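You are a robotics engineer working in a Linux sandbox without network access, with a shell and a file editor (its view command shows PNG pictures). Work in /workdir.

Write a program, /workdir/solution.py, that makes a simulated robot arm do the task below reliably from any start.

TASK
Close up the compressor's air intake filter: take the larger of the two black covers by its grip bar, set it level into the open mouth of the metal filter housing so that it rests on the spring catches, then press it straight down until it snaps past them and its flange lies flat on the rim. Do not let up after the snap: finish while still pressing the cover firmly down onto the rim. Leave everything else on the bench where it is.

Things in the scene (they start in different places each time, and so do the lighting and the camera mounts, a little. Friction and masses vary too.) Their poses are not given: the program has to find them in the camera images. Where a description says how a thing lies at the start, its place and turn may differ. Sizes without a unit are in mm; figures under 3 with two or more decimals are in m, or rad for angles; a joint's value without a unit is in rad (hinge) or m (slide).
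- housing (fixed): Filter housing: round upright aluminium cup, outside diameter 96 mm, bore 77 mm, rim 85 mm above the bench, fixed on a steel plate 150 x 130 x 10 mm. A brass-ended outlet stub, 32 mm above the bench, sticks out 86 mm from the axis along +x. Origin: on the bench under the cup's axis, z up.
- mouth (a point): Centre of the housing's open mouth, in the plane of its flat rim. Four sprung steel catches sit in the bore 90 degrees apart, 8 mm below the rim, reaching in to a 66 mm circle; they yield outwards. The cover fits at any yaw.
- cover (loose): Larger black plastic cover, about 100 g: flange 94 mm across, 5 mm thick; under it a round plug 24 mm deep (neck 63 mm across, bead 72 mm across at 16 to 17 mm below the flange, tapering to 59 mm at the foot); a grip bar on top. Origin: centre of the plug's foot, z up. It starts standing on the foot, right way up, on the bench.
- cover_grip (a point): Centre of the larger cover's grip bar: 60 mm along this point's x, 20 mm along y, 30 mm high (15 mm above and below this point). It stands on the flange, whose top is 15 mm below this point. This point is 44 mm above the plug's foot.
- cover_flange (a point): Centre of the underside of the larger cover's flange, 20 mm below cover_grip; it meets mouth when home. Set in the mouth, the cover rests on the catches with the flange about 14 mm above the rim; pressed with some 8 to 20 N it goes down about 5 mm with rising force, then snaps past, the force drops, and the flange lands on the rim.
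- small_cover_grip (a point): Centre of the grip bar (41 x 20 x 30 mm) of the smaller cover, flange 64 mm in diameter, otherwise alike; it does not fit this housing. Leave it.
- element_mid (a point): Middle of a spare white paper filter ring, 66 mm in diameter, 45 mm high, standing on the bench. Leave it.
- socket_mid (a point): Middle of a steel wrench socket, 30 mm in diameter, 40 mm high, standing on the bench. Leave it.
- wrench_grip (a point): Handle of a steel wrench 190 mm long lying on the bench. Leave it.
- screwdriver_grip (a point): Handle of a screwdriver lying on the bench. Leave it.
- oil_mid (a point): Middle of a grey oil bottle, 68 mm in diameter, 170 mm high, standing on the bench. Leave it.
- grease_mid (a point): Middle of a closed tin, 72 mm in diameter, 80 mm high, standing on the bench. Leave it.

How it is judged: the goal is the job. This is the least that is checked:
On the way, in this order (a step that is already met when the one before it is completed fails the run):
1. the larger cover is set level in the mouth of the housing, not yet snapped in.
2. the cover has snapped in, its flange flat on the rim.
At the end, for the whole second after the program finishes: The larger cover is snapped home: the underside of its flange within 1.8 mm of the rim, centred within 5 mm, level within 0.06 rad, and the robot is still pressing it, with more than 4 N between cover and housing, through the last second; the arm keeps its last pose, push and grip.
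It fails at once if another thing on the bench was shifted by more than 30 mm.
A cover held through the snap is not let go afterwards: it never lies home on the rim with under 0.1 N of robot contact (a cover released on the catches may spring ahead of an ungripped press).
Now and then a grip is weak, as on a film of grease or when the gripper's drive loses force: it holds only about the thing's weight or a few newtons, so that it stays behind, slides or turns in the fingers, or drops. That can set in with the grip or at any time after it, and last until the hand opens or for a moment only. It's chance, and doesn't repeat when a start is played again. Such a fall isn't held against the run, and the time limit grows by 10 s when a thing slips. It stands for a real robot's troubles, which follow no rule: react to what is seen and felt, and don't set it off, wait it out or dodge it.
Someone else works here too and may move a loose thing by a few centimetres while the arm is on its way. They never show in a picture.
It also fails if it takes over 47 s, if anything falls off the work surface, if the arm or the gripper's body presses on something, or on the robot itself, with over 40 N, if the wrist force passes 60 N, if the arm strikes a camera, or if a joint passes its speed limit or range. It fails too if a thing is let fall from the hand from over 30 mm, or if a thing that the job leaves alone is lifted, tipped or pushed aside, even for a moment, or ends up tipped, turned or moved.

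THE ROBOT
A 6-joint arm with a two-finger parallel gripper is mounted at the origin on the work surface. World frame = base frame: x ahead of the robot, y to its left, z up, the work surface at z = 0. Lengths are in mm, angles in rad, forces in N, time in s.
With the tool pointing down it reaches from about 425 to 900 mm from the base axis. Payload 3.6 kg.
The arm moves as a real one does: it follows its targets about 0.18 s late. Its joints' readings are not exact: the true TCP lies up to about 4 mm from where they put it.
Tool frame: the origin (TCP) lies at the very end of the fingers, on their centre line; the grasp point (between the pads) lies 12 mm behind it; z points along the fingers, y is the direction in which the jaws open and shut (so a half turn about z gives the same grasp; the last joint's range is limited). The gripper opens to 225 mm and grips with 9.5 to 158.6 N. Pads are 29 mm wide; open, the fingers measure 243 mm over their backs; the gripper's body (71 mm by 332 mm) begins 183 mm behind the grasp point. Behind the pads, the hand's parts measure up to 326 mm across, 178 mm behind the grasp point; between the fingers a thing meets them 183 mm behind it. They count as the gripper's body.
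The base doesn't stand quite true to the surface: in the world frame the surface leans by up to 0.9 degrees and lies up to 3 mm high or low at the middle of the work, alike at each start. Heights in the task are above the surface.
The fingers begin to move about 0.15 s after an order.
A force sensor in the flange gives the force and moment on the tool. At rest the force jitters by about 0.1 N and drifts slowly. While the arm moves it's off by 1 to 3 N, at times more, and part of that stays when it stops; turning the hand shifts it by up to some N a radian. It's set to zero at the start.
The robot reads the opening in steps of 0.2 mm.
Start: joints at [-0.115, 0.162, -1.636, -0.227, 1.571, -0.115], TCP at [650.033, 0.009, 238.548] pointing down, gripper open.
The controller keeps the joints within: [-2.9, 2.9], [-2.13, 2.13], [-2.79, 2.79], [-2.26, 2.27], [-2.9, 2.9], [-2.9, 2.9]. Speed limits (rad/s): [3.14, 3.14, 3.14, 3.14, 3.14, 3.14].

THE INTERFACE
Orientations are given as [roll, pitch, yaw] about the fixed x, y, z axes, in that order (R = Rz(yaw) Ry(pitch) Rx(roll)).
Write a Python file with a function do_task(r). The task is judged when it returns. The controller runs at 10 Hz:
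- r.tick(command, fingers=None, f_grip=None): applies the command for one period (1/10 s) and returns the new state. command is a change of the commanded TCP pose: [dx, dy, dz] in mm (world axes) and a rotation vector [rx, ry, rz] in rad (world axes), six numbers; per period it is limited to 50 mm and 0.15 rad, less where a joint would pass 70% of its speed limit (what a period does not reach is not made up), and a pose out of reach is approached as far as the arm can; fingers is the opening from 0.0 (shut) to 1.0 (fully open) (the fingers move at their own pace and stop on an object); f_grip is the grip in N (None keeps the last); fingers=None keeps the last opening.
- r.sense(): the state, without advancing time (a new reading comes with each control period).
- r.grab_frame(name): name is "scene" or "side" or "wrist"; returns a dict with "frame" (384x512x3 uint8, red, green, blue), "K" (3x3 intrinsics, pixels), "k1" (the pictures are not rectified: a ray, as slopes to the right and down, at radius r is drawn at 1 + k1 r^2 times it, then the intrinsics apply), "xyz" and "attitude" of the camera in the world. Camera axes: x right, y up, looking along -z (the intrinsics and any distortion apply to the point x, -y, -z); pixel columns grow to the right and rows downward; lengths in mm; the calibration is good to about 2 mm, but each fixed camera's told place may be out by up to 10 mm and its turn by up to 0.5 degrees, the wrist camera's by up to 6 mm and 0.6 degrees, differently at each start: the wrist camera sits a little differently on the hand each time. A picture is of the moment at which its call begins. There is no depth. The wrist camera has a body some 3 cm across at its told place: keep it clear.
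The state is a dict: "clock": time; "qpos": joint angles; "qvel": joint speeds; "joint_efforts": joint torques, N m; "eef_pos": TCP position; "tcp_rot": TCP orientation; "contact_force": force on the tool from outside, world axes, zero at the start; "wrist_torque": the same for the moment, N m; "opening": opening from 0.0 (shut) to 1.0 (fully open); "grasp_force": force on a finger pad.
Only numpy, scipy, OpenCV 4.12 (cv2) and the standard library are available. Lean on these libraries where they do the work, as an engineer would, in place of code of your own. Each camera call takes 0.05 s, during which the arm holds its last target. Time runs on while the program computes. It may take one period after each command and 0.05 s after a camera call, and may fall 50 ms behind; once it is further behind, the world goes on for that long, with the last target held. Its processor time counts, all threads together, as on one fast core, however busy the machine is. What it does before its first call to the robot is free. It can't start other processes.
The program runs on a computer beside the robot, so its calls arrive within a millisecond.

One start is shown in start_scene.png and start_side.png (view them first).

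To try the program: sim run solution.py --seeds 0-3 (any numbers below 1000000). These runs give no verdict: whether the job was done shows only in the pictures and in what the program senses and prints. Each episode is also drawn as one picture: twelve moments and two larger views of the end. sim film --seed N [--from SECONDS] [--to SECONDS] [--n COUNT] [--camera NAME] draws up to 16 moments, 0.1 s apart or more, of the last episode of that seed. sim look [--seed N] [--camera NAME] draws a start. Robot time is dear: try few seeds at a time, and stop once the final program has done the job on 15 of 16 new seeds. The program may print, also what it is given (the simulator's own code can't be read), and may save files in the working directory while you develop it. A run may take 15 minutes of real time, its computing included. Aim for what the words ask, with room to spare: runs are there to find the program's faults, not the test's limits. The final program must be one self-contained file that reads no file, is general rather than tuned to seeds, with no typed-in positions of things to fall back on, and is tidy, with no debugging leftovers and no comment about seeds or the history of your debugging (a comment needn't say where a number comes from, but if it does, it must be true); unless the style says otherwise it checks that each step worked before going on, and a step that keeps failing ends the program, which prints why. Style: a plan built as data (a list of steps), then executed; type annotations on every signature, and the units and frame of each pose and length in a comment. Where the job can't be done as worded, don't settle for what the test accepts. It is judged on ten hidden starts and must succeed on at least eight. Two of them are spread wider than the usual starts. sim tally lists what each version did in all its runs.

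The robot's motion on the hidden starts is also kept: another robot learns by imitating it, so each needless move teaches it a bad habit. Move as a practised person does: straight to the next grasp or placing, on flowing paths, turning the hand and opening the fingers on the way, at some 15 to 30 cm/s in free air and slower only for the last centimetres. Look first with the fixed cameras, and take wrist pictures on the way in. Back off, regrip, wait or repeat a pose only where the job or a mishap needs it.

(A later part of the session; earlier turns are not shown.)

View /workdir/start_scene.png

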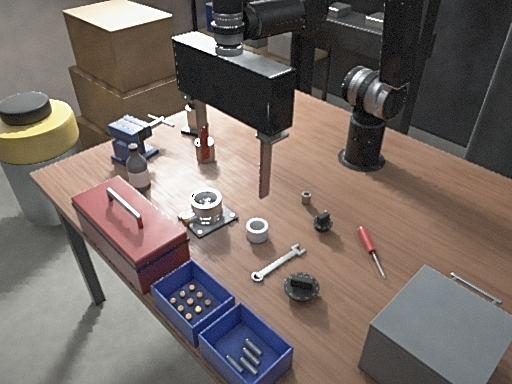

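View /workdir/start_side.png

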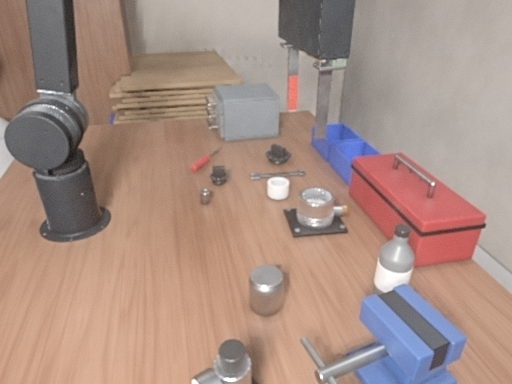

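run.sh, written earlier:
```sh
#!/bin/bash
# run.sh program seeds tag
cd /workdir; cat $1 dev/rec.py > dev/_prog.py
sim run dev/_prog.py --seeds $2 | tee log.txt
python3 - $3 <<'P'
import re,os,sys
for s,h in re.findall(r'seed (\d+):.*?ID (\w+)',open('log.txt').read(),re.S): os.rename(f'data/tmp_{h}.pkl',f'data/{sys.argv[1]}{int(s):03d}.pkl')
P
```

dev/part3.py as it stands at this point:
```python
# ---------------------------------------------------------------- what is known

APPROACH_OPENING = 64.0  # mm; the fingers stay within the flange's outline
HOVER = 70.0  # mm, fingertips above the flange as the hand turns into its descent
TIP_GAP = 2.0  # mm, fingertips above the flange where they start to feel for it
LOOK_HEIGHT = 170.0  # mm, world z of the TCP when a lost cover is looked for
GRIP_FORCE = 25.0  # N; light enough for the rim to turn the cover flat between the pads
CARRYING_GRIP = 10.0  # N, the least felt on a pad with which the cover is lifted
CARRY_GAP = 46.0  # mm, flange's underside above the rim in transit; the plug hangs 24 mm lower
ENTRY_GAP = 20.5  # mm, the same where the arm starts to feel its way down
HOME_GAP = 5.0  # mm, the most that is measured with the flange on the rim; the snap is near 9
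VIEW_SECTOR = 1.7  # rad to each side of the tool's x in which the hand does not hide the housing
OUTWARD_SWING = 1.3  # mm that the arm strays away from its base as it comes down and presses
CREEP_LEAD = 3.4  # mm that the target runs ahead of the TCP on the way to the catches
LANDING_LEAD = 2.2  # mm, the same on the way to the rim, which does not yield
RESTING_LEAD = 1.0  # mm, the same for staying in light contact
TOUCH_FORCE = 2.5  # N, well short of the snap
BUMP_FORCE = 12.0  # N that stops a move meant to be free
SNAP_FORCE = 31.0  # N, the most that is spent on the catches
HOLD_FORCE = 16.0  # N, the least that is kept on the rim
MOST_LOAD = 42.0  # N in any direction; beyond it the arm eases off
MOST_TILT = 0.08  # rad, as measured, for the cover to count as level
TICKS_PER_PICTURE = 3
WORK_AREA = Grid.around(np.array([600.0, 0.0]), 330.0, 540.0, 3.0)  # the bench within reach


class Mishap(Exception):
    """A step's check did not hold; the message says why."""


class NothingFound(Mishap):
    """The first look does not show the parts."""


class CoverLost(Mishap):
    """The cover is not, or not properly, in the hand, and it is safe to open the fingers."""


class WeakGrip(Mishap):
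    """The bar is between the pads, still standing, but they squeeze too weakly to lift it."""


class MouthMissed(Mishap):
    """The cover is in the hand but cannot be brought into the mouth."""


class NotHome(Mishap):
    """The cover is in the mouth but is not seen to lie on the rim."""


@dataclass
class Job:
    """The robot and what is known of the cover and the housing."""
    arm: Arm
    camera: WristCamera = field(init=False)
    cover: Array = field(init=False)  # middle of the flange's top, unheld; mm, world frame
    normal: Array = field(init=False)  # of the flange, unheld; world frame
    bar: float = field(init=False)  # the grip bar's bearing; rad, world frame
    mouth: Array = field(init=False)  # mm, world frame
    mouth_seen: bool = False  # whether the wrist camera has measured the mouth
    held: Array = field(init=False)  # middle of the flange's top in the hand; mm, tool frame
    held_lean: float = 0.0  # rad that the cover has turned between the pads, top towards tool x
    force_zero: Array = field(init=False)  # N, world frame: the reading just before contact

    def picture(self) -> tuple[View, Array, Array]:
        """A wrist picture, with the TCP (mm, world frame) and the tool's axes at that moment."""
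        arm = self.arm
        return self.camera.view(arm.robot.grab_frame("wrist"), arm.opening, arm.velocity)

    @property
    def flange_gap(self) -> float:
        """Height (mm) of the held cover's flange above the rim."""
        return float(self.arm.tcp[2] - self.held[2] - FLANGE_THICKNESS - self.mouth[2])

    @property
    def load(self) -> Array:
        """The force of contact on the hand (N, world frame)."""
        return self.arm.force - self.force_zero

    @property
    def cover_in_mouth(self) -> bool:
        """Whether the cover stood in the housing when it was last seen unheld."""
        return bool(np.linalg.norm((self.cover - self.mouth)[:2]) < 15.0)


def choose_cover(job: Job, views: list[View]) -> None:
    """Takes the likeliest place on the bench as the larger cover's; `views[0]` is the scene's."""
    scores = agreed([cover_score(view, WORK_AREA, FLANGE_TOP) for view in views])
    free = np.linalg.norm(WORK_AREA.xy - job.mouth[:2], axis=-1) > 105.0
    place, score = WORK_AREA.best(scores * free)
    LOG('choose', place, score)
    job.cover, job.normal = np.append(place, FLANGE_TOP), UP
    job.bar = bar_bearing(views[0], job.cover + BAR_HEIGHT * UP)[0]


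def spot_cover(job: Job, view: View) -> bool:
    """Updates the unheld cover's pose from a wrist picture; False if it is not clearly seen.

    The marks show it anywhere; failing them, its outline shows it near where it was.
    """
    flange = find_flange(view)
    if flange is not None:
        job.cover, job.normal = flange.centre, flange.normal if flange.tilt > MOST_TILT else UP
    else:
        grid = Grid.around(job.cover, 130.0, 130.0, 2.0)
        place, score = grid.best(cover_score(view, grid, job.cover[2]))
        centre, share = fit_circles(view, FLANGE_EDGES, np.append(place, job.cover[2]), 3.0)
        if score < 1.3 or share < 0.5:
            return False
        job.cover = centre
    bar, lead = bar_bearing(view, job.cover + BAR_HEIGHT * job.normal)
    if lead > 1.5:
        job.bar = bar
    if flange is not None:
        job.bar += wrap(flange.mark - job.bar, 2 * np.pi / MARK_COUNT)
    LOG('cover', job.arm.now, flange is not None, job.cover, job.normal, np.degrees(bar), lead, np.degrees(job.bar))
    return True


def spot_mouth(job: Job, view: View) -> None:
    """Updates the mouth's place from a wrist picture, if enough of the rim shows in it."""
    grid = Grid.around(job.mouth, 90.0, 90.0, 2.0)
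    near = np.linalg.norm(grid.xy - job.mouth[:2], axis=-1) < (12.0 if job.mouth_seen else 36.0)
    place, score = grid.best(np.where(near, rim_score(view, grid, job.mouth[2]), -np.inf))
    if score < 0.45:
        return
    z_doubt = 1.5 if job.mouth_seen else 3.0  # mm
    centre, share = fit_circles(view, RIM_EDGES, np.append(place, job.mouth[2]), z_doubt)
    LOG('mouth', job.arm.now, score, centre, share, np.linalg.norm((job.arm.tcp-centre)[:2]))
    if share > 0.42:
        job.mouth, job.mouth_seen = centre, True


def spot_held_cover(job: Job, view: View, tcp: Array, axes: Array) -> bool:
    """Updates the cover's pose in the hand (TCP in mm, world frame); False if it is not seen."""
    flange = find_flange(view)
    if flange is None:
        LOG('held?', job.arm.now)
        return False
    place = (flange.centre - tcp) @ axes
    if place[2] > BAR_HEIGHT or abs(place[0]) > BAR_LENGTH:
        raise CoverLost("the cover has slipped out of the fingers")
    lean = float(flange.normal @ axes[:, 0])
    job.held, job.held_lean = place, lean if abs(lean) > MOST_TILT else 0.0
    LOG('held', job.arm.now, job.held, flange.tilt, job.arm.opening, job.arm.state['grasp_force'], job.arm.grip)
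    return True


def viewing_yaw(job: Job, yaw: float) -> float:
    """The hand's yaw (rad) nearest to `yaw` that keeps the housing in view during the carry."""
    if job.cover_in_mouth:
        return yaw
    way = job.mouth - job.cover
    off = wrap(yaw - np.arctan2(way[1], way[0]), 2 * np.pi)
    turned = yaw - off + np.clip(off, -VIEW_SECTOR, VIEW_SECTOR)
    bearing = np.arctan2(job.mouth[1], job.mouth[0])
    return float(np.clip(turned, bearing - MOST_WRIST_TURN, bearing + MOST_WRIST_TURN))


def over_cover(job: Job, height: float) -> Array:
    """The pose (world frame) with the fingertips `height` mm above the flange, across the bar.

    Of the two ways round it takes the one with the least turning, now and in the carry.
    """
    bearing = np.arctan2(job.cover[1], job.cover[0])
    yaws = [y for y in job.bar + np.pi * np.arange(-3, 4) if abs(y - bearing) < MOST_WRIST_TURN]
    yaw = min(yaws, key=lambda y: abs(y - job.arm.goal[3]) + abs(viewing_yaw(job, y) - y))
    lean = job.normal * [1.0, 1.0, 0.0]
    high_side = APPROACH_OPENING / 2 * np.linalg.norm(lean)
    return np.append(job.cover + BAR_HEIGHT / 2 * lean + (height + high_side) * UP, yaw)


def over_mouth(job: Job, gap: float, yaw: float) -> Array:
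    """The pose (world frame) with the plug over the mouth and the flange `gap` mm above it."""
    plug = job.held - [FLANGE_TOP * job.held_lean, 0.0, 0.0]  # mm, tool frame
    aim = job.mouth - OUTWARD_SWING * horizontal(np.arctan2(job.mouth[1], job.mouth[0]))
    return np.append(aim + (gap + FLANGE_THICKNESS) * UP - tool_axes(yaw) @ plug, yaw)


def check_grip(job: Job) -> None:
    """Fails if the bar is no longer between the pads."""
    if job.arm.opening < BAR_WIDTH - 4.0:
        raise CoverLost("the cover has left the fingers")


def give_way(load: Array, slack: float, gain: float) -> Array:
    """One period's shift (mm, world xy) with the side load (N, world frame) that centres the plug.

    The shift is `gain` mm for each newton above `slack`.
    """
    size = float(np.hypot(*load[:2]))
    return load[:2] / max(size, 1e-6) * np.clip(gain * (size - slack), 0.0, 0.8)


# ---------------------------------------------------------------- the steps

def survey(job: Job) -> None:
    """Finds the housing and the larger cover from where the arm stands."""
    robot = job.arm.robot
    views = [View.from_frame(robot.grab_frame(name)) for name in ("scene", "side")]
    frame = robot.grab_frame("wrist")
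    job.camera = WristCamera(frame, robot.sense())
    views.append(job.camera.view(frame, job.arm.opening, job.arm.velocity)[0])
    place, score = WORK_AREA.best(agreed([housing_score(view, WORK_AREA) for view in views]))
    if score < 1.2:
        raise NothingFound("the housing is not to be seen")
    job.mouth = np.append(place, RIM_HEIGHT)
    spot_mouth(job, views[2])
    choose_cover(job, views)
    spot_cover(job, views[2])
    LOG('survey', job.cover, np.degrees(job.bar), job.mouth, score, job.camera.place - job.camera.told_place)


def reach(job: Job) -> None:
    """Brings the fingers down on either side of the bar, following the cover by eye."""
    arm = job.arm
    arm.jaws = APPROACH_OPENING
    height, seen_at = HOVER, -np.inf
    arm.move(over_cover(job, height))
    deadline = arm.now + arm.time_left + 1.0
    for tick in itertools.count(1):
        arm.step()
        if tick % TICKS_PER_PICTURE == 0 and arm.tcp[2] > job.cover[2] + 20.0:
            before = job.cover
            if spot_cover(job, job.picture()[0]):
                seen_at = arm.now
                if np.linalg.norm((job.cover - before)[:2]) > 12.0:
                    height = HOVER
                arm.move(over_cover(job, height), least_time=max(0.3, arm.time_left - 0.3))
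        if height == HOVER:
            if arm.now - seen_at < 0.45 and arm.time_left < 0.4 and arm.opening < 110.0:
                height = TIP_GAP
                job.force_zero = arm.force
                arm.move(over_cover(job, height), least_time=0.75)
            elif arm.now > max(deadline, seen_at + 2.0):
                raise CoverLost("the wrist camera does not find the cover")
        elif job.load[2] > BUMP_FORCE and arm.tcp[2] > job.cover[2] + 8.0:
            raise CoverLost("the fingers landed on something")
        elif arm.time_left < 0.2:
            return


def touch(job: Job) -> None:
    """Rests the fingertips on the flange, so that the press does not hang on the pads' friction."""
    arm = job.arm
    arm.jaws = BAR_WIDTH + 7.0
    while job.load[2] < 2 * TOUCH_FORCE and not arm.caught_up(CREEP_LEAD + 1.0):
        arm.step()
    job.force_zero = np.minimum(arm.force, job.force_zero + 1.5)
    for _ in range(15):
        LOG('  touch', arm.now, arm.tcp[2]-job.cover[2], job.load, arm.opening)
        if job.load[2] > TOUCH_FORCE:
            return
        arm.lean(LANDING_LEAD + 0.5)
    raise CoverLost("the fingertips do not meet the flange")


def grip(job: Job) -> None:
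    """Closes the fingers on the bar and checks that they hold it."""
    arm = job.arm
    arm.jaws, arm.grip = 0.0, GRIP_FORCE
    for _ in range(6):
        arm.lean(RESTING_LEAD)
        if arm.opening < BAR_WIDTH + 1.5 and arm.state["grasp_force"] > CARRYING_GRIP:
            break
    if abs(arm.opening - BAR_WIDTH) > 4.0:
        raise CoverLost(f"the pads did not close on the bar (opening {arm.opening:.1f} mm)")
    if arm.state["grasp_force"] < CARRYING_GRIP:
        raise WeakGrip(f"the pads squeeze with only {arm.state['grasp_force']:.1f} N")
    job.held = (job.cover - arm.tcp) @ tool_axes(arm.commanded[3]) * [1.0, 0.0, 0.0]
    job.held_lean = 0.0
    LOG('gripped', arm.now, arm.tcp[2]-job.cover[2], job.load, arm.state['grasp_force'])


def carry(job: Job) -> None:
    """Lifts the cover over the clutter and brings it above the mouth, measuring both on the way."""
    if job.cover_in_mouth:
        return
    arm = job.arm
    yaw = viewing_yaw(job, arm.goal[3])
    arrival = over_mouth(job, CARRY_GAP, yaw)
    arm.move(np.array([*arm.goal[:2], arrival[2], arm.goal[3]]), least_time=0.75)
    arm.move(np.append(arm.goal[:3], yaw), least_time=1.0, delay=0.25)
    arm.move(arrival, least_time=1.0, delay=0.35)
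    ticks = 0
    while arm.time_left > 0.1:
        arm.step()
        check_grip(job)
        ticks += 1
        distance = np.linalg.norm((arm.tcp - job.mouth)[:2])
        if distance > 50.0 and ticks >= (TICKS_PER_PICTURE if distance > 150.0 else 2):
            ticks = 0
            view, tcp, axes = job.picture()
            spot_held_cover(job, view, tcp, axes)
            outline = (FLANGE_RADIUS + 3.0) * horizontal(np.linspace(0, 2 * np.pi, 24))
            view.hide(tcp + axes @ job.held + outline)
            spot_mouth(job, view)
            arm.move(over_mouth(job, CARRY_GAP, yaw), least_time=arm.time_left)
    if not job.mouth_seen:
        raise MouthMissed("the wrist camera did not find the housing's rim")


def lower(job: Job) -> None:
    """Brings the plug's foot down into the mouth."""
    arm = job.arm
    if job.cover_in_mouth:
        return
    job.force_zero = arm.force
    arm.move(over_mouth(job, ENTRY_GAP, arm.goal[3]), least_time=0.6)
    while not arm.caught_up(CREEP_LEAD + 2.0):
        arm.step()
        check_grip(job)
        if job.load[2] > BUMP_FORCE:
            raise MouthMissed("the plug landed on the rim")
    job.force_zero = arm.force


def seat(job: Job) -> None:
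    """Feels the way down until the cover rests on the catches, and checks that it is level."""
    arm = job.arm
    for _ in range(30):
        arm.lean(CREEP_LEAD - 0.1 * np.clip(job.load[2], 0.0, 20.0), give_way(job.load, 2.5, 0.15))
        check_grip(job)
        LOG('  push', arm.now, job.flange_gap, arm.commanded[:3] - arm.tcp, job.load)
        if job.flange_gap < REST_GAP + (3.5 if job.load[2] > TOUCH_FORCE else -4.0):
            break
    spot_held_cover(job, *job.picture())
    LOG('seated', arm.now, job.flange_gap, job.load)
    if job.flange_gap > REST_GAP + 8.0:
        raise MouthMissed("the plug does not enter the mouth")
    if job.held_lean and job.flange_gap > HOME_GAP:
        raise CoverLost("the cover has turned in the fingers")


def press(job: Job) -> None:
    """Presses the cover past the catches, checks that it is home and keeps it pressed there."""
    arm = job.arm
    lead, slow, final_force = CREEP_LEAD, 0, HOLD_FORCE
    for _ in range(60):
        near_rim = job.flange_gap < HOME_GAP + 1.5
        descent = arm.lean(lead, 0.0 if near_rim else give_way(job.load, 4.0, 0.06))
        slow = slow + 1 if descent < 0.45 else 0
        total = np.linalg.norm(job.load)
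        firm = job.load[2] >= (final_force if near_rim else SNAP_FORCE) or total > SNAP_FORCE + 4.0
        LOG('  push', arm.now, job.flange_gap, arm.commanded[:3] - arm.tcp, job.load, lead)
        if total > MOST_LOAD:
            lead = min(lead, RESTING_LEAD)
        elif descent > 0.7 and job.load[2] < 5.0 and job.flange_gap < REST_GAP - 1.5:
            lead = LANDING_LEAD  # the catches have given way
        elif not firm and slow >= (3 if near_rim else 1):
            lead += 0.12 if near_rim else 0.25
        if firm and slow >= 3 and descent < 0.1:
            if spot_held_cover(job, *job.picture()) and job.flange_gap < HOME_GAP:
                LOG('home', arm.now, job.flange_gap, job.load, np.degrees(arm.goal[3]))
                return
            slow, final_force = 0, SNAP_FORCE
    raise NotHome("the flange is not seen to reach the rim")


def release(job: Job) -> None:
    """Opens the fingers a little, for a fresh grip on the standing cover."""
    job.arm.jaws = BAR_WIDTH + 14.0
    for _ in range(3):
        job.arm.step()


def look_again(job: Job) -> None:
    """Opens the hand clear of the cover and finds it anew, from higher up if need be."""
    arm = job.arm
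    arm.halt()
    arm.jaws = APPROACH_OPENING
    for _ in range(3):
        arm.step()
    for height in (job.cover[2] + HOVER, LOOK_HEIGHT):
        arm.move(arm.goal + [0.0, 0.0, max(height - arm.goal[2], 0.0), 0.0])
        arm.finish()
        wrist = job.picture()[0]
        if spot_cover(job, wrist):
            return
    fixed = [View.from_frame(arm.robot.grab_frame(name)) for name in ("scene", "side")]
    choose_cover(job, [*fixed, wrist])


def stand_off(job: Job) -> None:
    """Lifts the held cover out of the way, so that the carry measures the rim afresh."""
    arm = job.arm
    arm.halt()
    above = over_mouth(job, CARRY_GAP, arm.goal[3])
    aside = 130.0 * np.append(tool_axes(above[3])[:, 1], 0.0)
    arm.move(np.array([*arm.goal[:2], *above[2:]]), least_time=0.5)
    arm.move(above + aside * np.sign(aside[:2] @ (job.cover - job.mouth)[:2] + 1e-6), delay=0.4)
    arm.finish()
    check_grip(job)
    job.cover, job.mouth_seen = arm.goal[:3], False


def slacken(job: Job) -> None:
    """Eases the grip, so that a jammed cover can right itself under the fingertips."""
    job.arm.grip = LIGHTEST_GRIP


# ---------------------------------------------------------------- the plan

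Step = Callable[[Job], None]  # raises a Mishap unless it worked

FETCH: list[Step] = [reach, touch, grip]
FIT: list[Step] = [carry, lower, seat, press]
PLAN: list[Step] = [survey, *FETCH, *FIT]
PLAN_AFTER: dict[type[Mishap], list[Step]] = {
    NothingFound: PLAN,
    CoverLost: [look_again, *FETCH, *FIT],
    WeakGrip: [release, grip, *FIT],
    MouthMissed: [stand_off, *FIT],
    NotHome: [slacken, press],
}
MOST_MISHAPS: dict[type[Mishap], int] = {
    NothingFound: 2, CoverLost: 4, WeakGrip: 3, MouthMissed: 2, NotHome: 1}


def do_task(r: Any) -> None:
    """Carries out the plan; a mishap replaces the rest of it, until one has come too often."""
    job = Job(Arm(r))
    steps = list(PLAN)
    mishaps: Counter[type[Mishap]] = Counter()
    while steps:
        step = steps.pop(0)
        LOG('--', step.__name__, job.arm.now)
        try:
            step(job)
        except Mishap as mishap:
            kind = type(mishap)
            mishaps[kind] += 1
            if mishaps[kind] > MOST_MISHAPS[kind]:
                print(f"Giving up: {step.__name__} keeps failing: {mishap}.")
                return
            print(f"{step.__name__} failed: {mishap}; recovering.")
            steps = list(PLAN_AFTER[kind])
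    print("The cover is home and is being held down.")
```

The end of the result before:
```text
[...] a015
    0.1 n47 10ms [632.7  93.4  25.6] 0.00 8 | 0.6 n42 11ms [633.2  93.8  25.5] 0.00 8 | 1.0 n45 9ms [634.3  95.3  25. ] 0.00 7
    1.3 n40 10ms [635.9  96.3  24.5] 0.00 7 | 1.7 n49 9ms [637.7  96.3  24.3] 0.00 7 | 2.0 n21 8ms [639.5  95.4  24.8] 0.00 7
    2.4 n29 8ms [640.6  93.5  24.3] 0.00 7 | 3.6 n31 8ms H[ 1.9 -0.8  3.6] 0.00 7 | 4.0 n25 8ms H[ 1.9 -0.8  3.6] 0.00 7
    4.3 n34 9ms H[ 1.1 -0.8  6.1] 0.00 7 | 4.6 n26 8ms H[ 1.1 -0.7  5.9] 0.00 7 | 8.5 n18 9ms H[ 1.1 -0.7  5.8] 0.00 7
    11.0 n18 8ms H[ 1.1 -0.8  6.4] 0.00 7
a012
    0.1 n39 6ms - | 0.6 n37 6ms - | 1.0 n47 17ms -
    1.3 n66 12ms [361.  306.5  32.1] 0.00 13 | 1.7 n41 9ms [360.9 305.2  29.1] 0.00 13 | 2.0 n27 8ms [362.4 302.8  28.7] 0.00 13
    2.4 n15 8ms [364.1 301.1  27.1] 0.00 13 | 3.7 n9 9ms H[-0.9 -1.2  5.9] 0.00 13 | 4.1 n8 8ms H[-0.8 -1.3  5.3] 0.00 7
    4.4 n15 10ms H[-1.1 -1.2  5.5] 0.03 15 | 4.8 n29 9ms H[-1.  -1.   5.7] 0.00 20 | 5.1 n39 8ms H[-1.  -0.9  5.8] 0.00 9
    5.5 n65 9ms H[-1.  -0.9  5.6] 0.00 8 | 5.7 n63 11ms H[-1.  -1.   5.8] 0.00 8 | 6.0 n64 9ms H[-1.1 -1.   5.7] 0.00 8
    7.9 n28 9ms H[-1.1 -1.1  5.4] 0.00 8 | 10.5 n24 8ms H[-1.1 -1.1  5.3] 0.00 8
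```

```bash
cd /workdir/dev; python3 - <<'E'
def cut(a,b,new=''):
    global s
    i=s.index(a); j=s.index(b,i); s=s[:i]+new+s[j:]
def rep(a,b):
    global s
    assert s.count(a)==1,a
    s=s.replace(a,b)
s=open('part3.py').read()
cut("    while job.load[2] < 2 * TOUCH_FORCE","    raise CoverLost(\"the fingertips",'''    while not arm.caught_up(CREEP_LEAD + 1.0):
        arm.step()
    if job.load[2] < 2 * TOUCH_FORCE:
        job.force_zero = arm.force
    for _ in range(15):
        LOG('  touch', arm.now, arm.tcp[2]-job.cover[2], job.load, arm.opening)
        if job.load[2] > TOUCH_FORCE:
            return
        arm.lean(TOUCH_LEAD)
''')
rep("RESTING_LEAD = 1.0","TOUCH_LEAD = 2.7  # mm, the same for the fingertips on their way to the flange\nRESTING_LEAD = 1.0")
rep('''    lean = float(flange.normal @ axes[:, 0])
''','''    LOG('rawheld', place)
    if place[2] < LEAST_SLIDE:  # still against the fingertips, which fix its distance better
        sight = place - job.camera.place
        place = place - sight * place[2] / sight[2]
    lean = float(flange.normal @ axes[:, 0])
''')
rep("MOST_TILT = 0.08","LEAST_SLIDE = 3.5  # mm out of the fingers that the wrist camera can tell from none\nMOST_TILT = 0.08")
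open('part3.py','w').write(s)
E
cat part1.py part2.py part3.py log.py > v.py; ./run.sh dev/v.py 15-18 a | grep -v 'push\|drawn\|    held\|choose\|printed' | cut -c1-200 | awk '/rawheld/{printf "%s ", $4; next}{print}'
```

```text
seed 15: ran (12.3 s, 0.2 s of it while the program computed)
  peaks (forces smoothed over 0.04 s; joint_speed as a share of its limit): {'wrist_N': 17.52, 'joint_speed': 0.49}
    -- survey 0.0
    mouth 0.27 0.98 [619.83, -138.82, 81.35] 0.69 142.04
    cover 0.35 True [632.67, 93.42, 25.64] [0.0, 0.0, 1.0] 69.0 2.22 67.6
    survey [632.67, 93.42, 25.64] 67.6 [619.83, -138.82, 81.35] 3.3 [-0.29, 4.37, 2.94]
    -- reach 0.35
    cover 0.7 True [633.13, 93.76, 25.34] [0.0, 0.0, 1.0] 66.0 2.01 67.57
    cover 1.05 True [634.33, 94.99, 25.34] [0.0, 0.0, 1.0] 66.0 1.94 66.9
    cover 1.4 True [636.0, 95.92, 25.19] [0.0, 0.0, 1.0] 66.0 2.12 66.66
    cover 1.75 True [637.79, 95.85, 25.24] [0.0, 0.0, 1.0] 66.0 2.72 66.76
    cover 2.1 True [639.45, 94.94, 25.72] [0.0, 0.0, 1.0] 66.0 3.26 66.56
    cover 2.45 True [640.55, 93.24, 25.27] [0.0, 0.0, 1.0] 66.0 3.51 67.26
    cover 2.8 True [640.46, 92.32, 26.23] [0.0, 0.0, 1.0] 69.0 3.52 67.51
    -- touch 2.9
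      touch 3.1 4.78 [0.0, 0.0, 0.0] 61.03
      touch 3.2 3.69 [-0.22, 0.52, 0.48] 49.44
      touch 3.3 3.16 [-0.0, 0.37, 0.43] 36.11
      touch 3.4 2.43 [0.13, 0.78, -0.01] 28.2
      touch 3.5 1.58 [0.13, 0.58, -0.32] 27.23
      touch 3.6 1.32 [-2.68, 0.82, 8.3] 27.04
    -- grip 3.6
    gripped 3.9 1.34 [-0.78, 0.79, 9.42] 26.21
    -- carry 3.9
1.41] 1.24] 0.91]     mouth 4.95 1.1 [626.47, -139.08, 80.62] 0.51 147.75
0.97]     mouth 5.2 1.08 [626.29, -140.11, 80.8] 0.53 80.12
    -- lower 5.4
    -- seat 6.1
0.77]     seated 7.45 17.08 [2.62, 4.4, 3.24]
    -- press 7.45
1.12]     home 10.0 1.85 [-4.09, 0.8, 16.49] -112.49
    The cover is home and is being held down.
    after 11.0 [-4.78, -3.55, 17.48]
    ID 3b8c2b
seed 16: ran (12.17 s, 0.22 s of it while the program computed)
  peaks (forces smoothed over 0.04 s; joint_speed as a share of its limit): {'wrist_N': 19.38, 'joint_speed': 0.22}; upsets: ['cover was moved 20 mm at 1.4 s']
    -- survey 0.0
    survey [495.0, 333.0, 29.0] 30.0 [474.0, -42.0, 85.0] 2.0 [2.8, -1.11, 1.68]
    -- reach 0.37
    cover 1.42 True [476.97, 323.98, 29.71] [0.0, 0.0, 1.0] 33.0 2.13 34.39
    cover 1.77 True [497.18, 318.69, 28.24] [0.0, 0.0, 1.0] 33.0 2.02 34.37
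    cover 2.12 True [497.59, 317.57, 27.92] [0.0, 0.0, 1.0] 33.0 2.61 34.5
    cover 2.47 True [497.71, 317.43, 28.87] [0.0, 0.0, 1.0] 33.0 2.98 34.58
    -- touch 2.57
      touch 2.97 4.31 [0.0, 0.0, 0.0] 36.11
      touch 3.07 3.44 [-0.11, -0.43, 0.53] 28.2
      touch 3.17 2.82 [0.02, -0.84, 0.71] 27.23
      touch 3.27 2.05 [-0.37, -0.67, 0.42] 27.04
      touch 3.37 1.25 [-0.53, -0.65, 0.46] 27.04
      touch 3.47 0.46 [-0.41, -0.43, 0.36] 27.04
      touch 3.57 0.25 [-3.1, -2.05, 11.58] 27.04
    -- grip 3.57
    gripped 3.87 0.27 [0.39, -2.84, 13.24] 27.7
    -- carry 3.87
-0.21] 0.03] 0.45] 0.49]     mouth 5.27 0.95 [455.11, -60.68, 82.83] 0.82 226.61
0.21]     mouth 5.62 1.12 [455.59, -59.07, 83.12] 0.97 121.8
0.36]     mouth 5.87 0.72 [455.8, -58.98, 82.79] 0.54 56.64
    -- lower 5.97
    -- seat 6.67
0.24]     seated 7.52 15.43 [0.6, -0.79, 3.26]
    -- press 7.52
0.26]     home 9.87 1.0 [-3.27, 2.02, 17.67] 3.63
    The cover is home and is being held down.
    after 10.87 [-4.71, 2.15, 19.1]
    ID 8e3f1d
seed 17: ran (12.92 s, 0.22 s of it while the program computed)
  peaks (forces smoothed over 0.04 s; joint_speed as a share of its limit): {'wrist_N': 17.06, 'joint_speed': 0.3}
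    -- survey 0.0
    mouth 0.27 0.87 [641.8, -218.47, 81.21] 0.71 218.66
    survey [411.0, 201.0, 29.0] 48.0 [641.8, -218.47, 81.21] 3.71 [-4.36, -1.1, 3.0]
    -- reach 0.37
    cover 1.77 True [398.83, 199.62, 27.38] [0.0, 0.0, 1.0] 48.0 2.45 42.61
    cover 2.12 True [399.24, 198.84, 27.58] [0.0, 0.0, 1.0] 42.0 2.51 42.59
    cover 2.47 True [398.7, 199.11, 28.66] [0.0, 0.0, 1.0] 42.0 2.39 42.69
    -- touch 2.57
      touch 2.77 5.17 [0.0, 0.0, 0.0] 61.03
      touch 2.87 3.94 [0.31, 0.34, -0.01] 49.44
      touch 2.97 3.4 [0.43, 0.25, 0.65] 36.11
      touch 3.07 2.7 [0.56, -0.21, 0.12] 28.2
      touch 3.17 1.85 [0.37, 0.27, -0.0] 27.23
      touch 3.27 1.07 [0.26, -0.19, -0.11] 27.04
      touch 3.37 0.47 [-3.17, -1.09, 10.55] 27.04
    -- grip 3.37
    gripped 3.67 0.49 [0.17, -1.79, 12.47] 26.08
    -- carry 3.67
0.85] 0.79] 0.58] 0.82] 0.86]     mouth 5.42 0.57 [642.67, -219.61, 80.87] 0.48 260.21
0.8]     mouth 5.77 1.13 [642.41, -218.68, 80.31] 0.95 155.96
0.89]     mouth 6.02 1.05 [642.47, -218.12, 80.85] 0.83 92.34
    -- lower 6.42
    -- seat 7.12
0.65]     seated 7.97 15.92 [0.7, -0.4, 4.01]
    -- press 7.97
0.78]     home 10.62 1.44 [-2.39, 2.23, 16.3] 37.61
    The cover is home and is being held down.
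    after 11.62 [-4.66, 1.73, 16.62]
    ID eee887
seed 18: ran (12.1 s, 0.2 s of it while the program computed)
  peaks (forces smoothed over 0.04 s; joint_speed as a share of its limit): {'wrist_N': 16.78, 'joint_speed': 0.2}; upsets: ['cover was moved 35 mm at 1.1 s']
    -- survey 0.0
    mouth 0.26 0.91 [637.77, -181.72, 80.53] 0.66 182.17
    cover 0.35 True [635.7, 222.47, 22.65] [0.0, 0.0, 1.0] 168.0 2.29 167.39
    survey [635.7, 222.47, 22.65] 167.39 [637.77, -181.72, 80.53] 2.94 [2.55, -2.37, 3.13]
    -- reach 0.35
    cover 0.7 True [635.95, 222.22, 23.03] [0.0, 0.0, 1.0] 168.0 2.4 167.58
    cover 1.05 True [635.76, 220.69, 24.08] [0.0, 0.0, 1.0] 168.0 2.43 168.27
    cover 1.4 True [667.02, 235.47, 25.64] [0.0, 0.0, 1.0] 168.0 2.45 167.73
    cover 1.75 True [667.08, 234.41, 26.55] [0.0, 0.0, 1.0] 168.0 3.24 167.86
    cover 2.1 True [666.71, 234.1, 26.9] [0.0, 0.0, 1.0] 168.0 3.32 167.8
    -- touch 2.2
      touch 2.5 4.16 [0.0, 0.0, 0.0] 49.44
      touch 2.6 3.37 [0.05, 0.08, 0.14] 36.11
      touch 2.7 2.77 [0.67, -0.31, 0.48] 28.2
      touch 2.8 2.0 [0.56, 0.02, 0.45] 27.23
      touch 2.9 1.19 [0.6, 0.1, 0.48] 27.04
      touch 3.0 1.03 [-1.78, -0.92, 8.36] 27.04
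    -- grip 3.0
    gripped 3.3 1.04 [0.95, -1.28, 9.4] 29.34
    -- carry 3.3
2.01] 2.02] 1.98] 1.22] 1.49]     mouth 5.05 1.22 [637.93, -181.89, 80.26] 0.9 170.7
1.74]     mouth 5.3 1.18 [638.2, -181.22, 80.45] 0.88 103.15
    -- lower 5.7
    -- seat 6.4
1.35]     seated 7.15 16.83 [3.26, 1.45, 2.89]
    -- press 7.15
1.48]     home 9.8 1.89 [-1.86, 1.08, 16.26] -12.2
    The cover is home and is being held down.
    after 10.8 [-1.81, 1.75, 16.99]
    ID 649334
4 run
```

```bash
cd /workdir/dev; cat > inject.py <<'E'
_carry=carry; _st={'done':False,'n':0}
_check=check_grip
def check_grip(job):
    a=job.arm; d=np.linalg.norm((a.tcp-job.mouth)[:2])
    if MODE=='drop':
        if not _st['done'] and d<ARG and a.tcp[2]>100:
            _st['done']=True; _st['n']=2; a.jaws=26.; LOG('INJECT drop',a.now,d)
        elif _st['n']:
            _st['n']-=1
            if not _st['n']: a.jaws=0.
    _check(job)
_lower=lower
def lower(job):
    if MODE=='off' and not _st['done']:
        _st['done']=True; job.mouth=job.mouth+np.array(ARG); job.arm.move(over_mouth(job,CARRY_GAP,job.arm.goal[3])); job.arm.finish(); LOG('INJECT off',ARG)
    _lower(job)
for _l in [PLAN,*PLAN_AFTER.values()]:
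    _l[:]=[lower if f is _lower else f for f in _l]
E
cat > inj.sh <<'E'
cd /workdir/dev; (cat part1.py part2.py part3.py; echo "MODE='$2'; ARG=$3"; cat inject.py log.py) > v.py; ./run.sh dev/v.py $1 i | grep -v 'push\|    held\|rawheld\|  touch \|printed\|    mouth' | cut -c1-200
E
bash inj.sh 19 drop 250; bash inj.sh 20 drop 8;  bash inj.sh 21 off '[4,-4,0]'; bash inj.sh 22 off '[-8,11,0]'
```

```text
seed 19: stopped at 18.74 s: the force at the wrist passed 60 N (18.74 s, 0.2 s of it while the program computed)
  peaks (forces smoothed over 0.04 s; joint_speed as a share of its limit): {'wrist_N': 60.42, 'joint_speed': 0.47}
    -- survey 0.0
    choose [444.0, 87.0] 4.38
    survey [444.0, 87.0, 29.0] 168.0 [447.0, -213.0, 85.0] 2.68 [-0.35, 1.73, -0.9]
    -- reach 0.35
    cover 1.4 True [441.59, 91.69, 22.46] [0.0, 0.0, 1.0] 177.0 2.46 178.12
    cover 1.75 True [443.44, 90.08, 25.53] [0.0, 0.0, 1.0] 177.0 2.46 178.62
    cover 2.1 True [443.78, 89.27, 26.5] [0.0, 0.0, 1.0] 177.0 2.17 178.55
    -- touch 2.2
    -- grip 3.0
    gripped 3.3 1.93 [0.83, -2.14, 16.09] 31.33
    -- carry 3.3
    INJECT drop 4.3 230.8
    carry failed: the cover has slipped out of the fingers; recovering.
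    -- look_again 4.7
    cover 5.7 True [485.63, -123.25, 27.59] [0.12, 0.12, 0.98] 84.0 2.93 87.63
    -- reach 5.7
    cover 6.05 True [485.88, -123.34, 28.3] [0.11, 0.14, 0.98] 84.0 3.38 87.43
    cover 6.4 True [486.26, -123.04, 28.04] [0.1, 0.14, 0.99] 87.0 2.85 87.07
    cover 6.75 True [486.83, -122.5, 29.42] [0.12, 0.16, 0.98] 87.0 1.78 86.84
    cover 7.1 True [487.61, -122.03, 29.69] [0.13, 0.16, 0.98] 87.0 2.85 86.71
    cover 7.45 True [488.09, -122.04, 28.51] [0.13, 0.14, 0.98] 87.0 1.92 87.68
    -- touch 7.65
    -- grip 8.85
    gripped 9.15 6.13 [1.37, 0.3, 6.86] 25.98
    -- carry 9.15
    -- lower 10.45
    -- seat 11.15
    seated 12.0 14.51 [0.05, -1.49, 2.57]
    seat failed: the cover has turned in the fingers; recovering.
    -- look_again 12.0
    cover 12.45 True [450.61, -208.46, 99.38] [0.06, 0.16, 0.98] 90.0 2.0 87.98
    -- reach 12.45
    cover 13.1 True [450.86, -208.66, 98.79] [0.05, 0.16, 0.99] 90.0 2.2 87.8
    cover 13.45 True [451.3, -208.86, 97.68] [0.04, 0.17, 0.99] 90.0 2.11 87.51
    -- touch 13.65
    -- grip 15.15
    gripped 15.45 1.91 [2.09, 1.48, 2.75] 23.67
    -- carry 15.45
    -- lower 15.45
    -- seat 15.45
    seated 15.6 5.79 [1.77, 3.35, 7.5]
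    seat failed: the cover has turned in the fingers; recovering.
    -- look_again 15.6
    cover 16.55 True [451.17, -209.1, 86.57] [0.0, 0.0, 1.0] 87.0 3.32 86.88
    -- reach 16.55
    cover 16.9 True [451.59, -209.49, 86.08] [0.0, 0.0, 1.0] 87.0 3.03 86.82
    cover 17.25 True [451.17, -209.02, 85.32] [0.0, 0.0, 1.0] 87.0 3.44 86.81
    -- touch 17.45
    -- grip 18.05
    gripped 18.35 2.74 [-5.21, 0.65, 9.76] 29.92
    -- carry 18.35
    -- lower 18.35
    -- seat 18.35
    seated 18.5 -1.29 [-4.82, 1.85, 9.71]
    -- press 18.5
    ID b09346
seed 19 drawn, picture: /workdir/pics/film_68_19.png
1 run
seed 20: ran (10.89 s, 0.19 s of it while the program computed)
  peaks (forces smoothed over 0.04 s; joint_speed as a share of its limit): {'wrist_N': 30.18, 'joint_speed': 0.28}; upsets: ['cover was moved 26 mm at 1.3 s']
    -- survey 0.0
    choose [426.0, 243.0] 4.11
    survey [426.0, 243.0, 29.0] 45.0 [566.68, -137.72, 81.16] 3.93 [0.43, -1.46, 1.97]
    -- reach 0.34
    cover 1.74 True [398.33, 263.44, 31.01] [0.0, 0.0, 1.0] 51.0 2.03 50.35
    cover 2.09 True [398.9, 262.66, 28.03] [0.0, 0.0, 1.0] 48.0 1.67 50.35
    cover 2.44 True [399.15, 262.69, 28.69] [0.0, 0.0, 1.0] 51.0 2.87 50.71
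    -- touch 2.54
    -- grip 3.54
    gripped 3.84 0.7 [0.57, -2.52, 15.44] 27.28
    -- carry 3.84
    -- lower 6.29
    INJECT drop 6.49 3.99
    -- seat 6.99
    seated 8.24 1.45 [-2.35, 0.27, 6.91]
    -- press 8.24
    home 8.59 1.66 [-7.06, 1.41, 18.46] 30.11
    The cover is home and is being held down.
    after 9.59 [-11.72, 1.73, 28.83]
    ID 58013a
seed 20 drawn, picture: /workdir/pics/film_69_20.png
1 run
seed 21: ran (12.59 s, 0.19 s of it while the program computed)
  peaks (forces smoothed over 0.04 s; joint_speed as a share of its limit): {'wrist_N': 30.04, 'joint_speed': 0.35}
    -- survey 0.0
    choose [561.0, 267.0] 4.4
    survey [561.0, 267.0, 29.0] 144.0 [559.66, -76.82, 82.19] 3.8 [-2.45, -3.11, 0.95]
    -- reach 0.34
    cover 1.74 True [558.7, 272.46, 28.36] [0.0, 0.0, 1.0] 144.0 2.48 143.04
    cover 2.09 True [558.73, 272.96, 26.89] [0.0, 0.0, 1.0] 144.0 2.71 142.92
    -- touch 2.29
    -- grip 3.19
    gripped 3.49 1.69 [1.11, 1.16, 7.65] 30.35
    -- carry 3.49
    -- lower 5.59
    INJECT off [4, -4, 0]
    -- seat 6.49
    seated 7.64 14.88 [-0.17, 0.8, 3.03]
    -- press 7.64
    home 10.29 0.26 [-2.82, 1.79, 16.94] -37.08
    The cover is home and is being held down.
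    after 11.29 [-2.8, 1.06, 17.16]
    ID c999d8
seed 21 drawn, picture: /workdir/pics/film_70_21.png
1 run
seed 22: ran (15.64 s, 0.19 s of it while the program computed)
  peaks (forces smoothed over 0.04 s; joint_speed as a share of its limit): {'wrist_N': 33.59, 'joint_speed': 0.34}
    -- survey 0.0
    choose [561.0, 255.0] 4.54
    survey [561.0, 255.0, 29.0] 54.0 [471.0, -156.0, 85.0] 2.71 [1.4, -2.9, -3.09]
    -- reach 0.34
    cover 1.04 True [564.42, 252.8, 25.27] [0.0, 0.0, 1.0] 54.0 2.34 53.62
    cover 1.39 True [565.42, 250.37, 26.52] [0.0, 0.0, 1.0] 54.0 3.14 53.68
    cover 1.74 True [566.31, 248.95, 26.65] [0.0, 0.0, 1.0] 54.0 3.01 53.64
    cover 2.09 True [566.35, 248.74, 27.29] [0.0, 0.0, 1.0] 54.0 2.86 53.77
    -- touch 2.19
    -- grip 2.99
    gripped 3.29 1.28 [-0.79, -1.01, 9.53] 25.32
    -- carry 3.29
    -- lower 5.64
    INJECT off [-8, 11, 0]
    lower failed: the plug landed on the rim; recovering.
    -- stand_off 6.64
    -- carry 7.84
    -- lower 9.14
    -- seat 9.84
    seated 10.69 15.8 [-0.44, -1.52, 4.18]
    -- press 10.69
    home 13.34 2.07 [-2.04, 2.11, 17.12] -5.85
    The cover is home and is being held down.
    after 14.34 [-2.8, 2.39, 18.3]
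    ID 39d6cd
seed 22 drawn, picture: /workdir/pics/film_71_22.png
1 run
```

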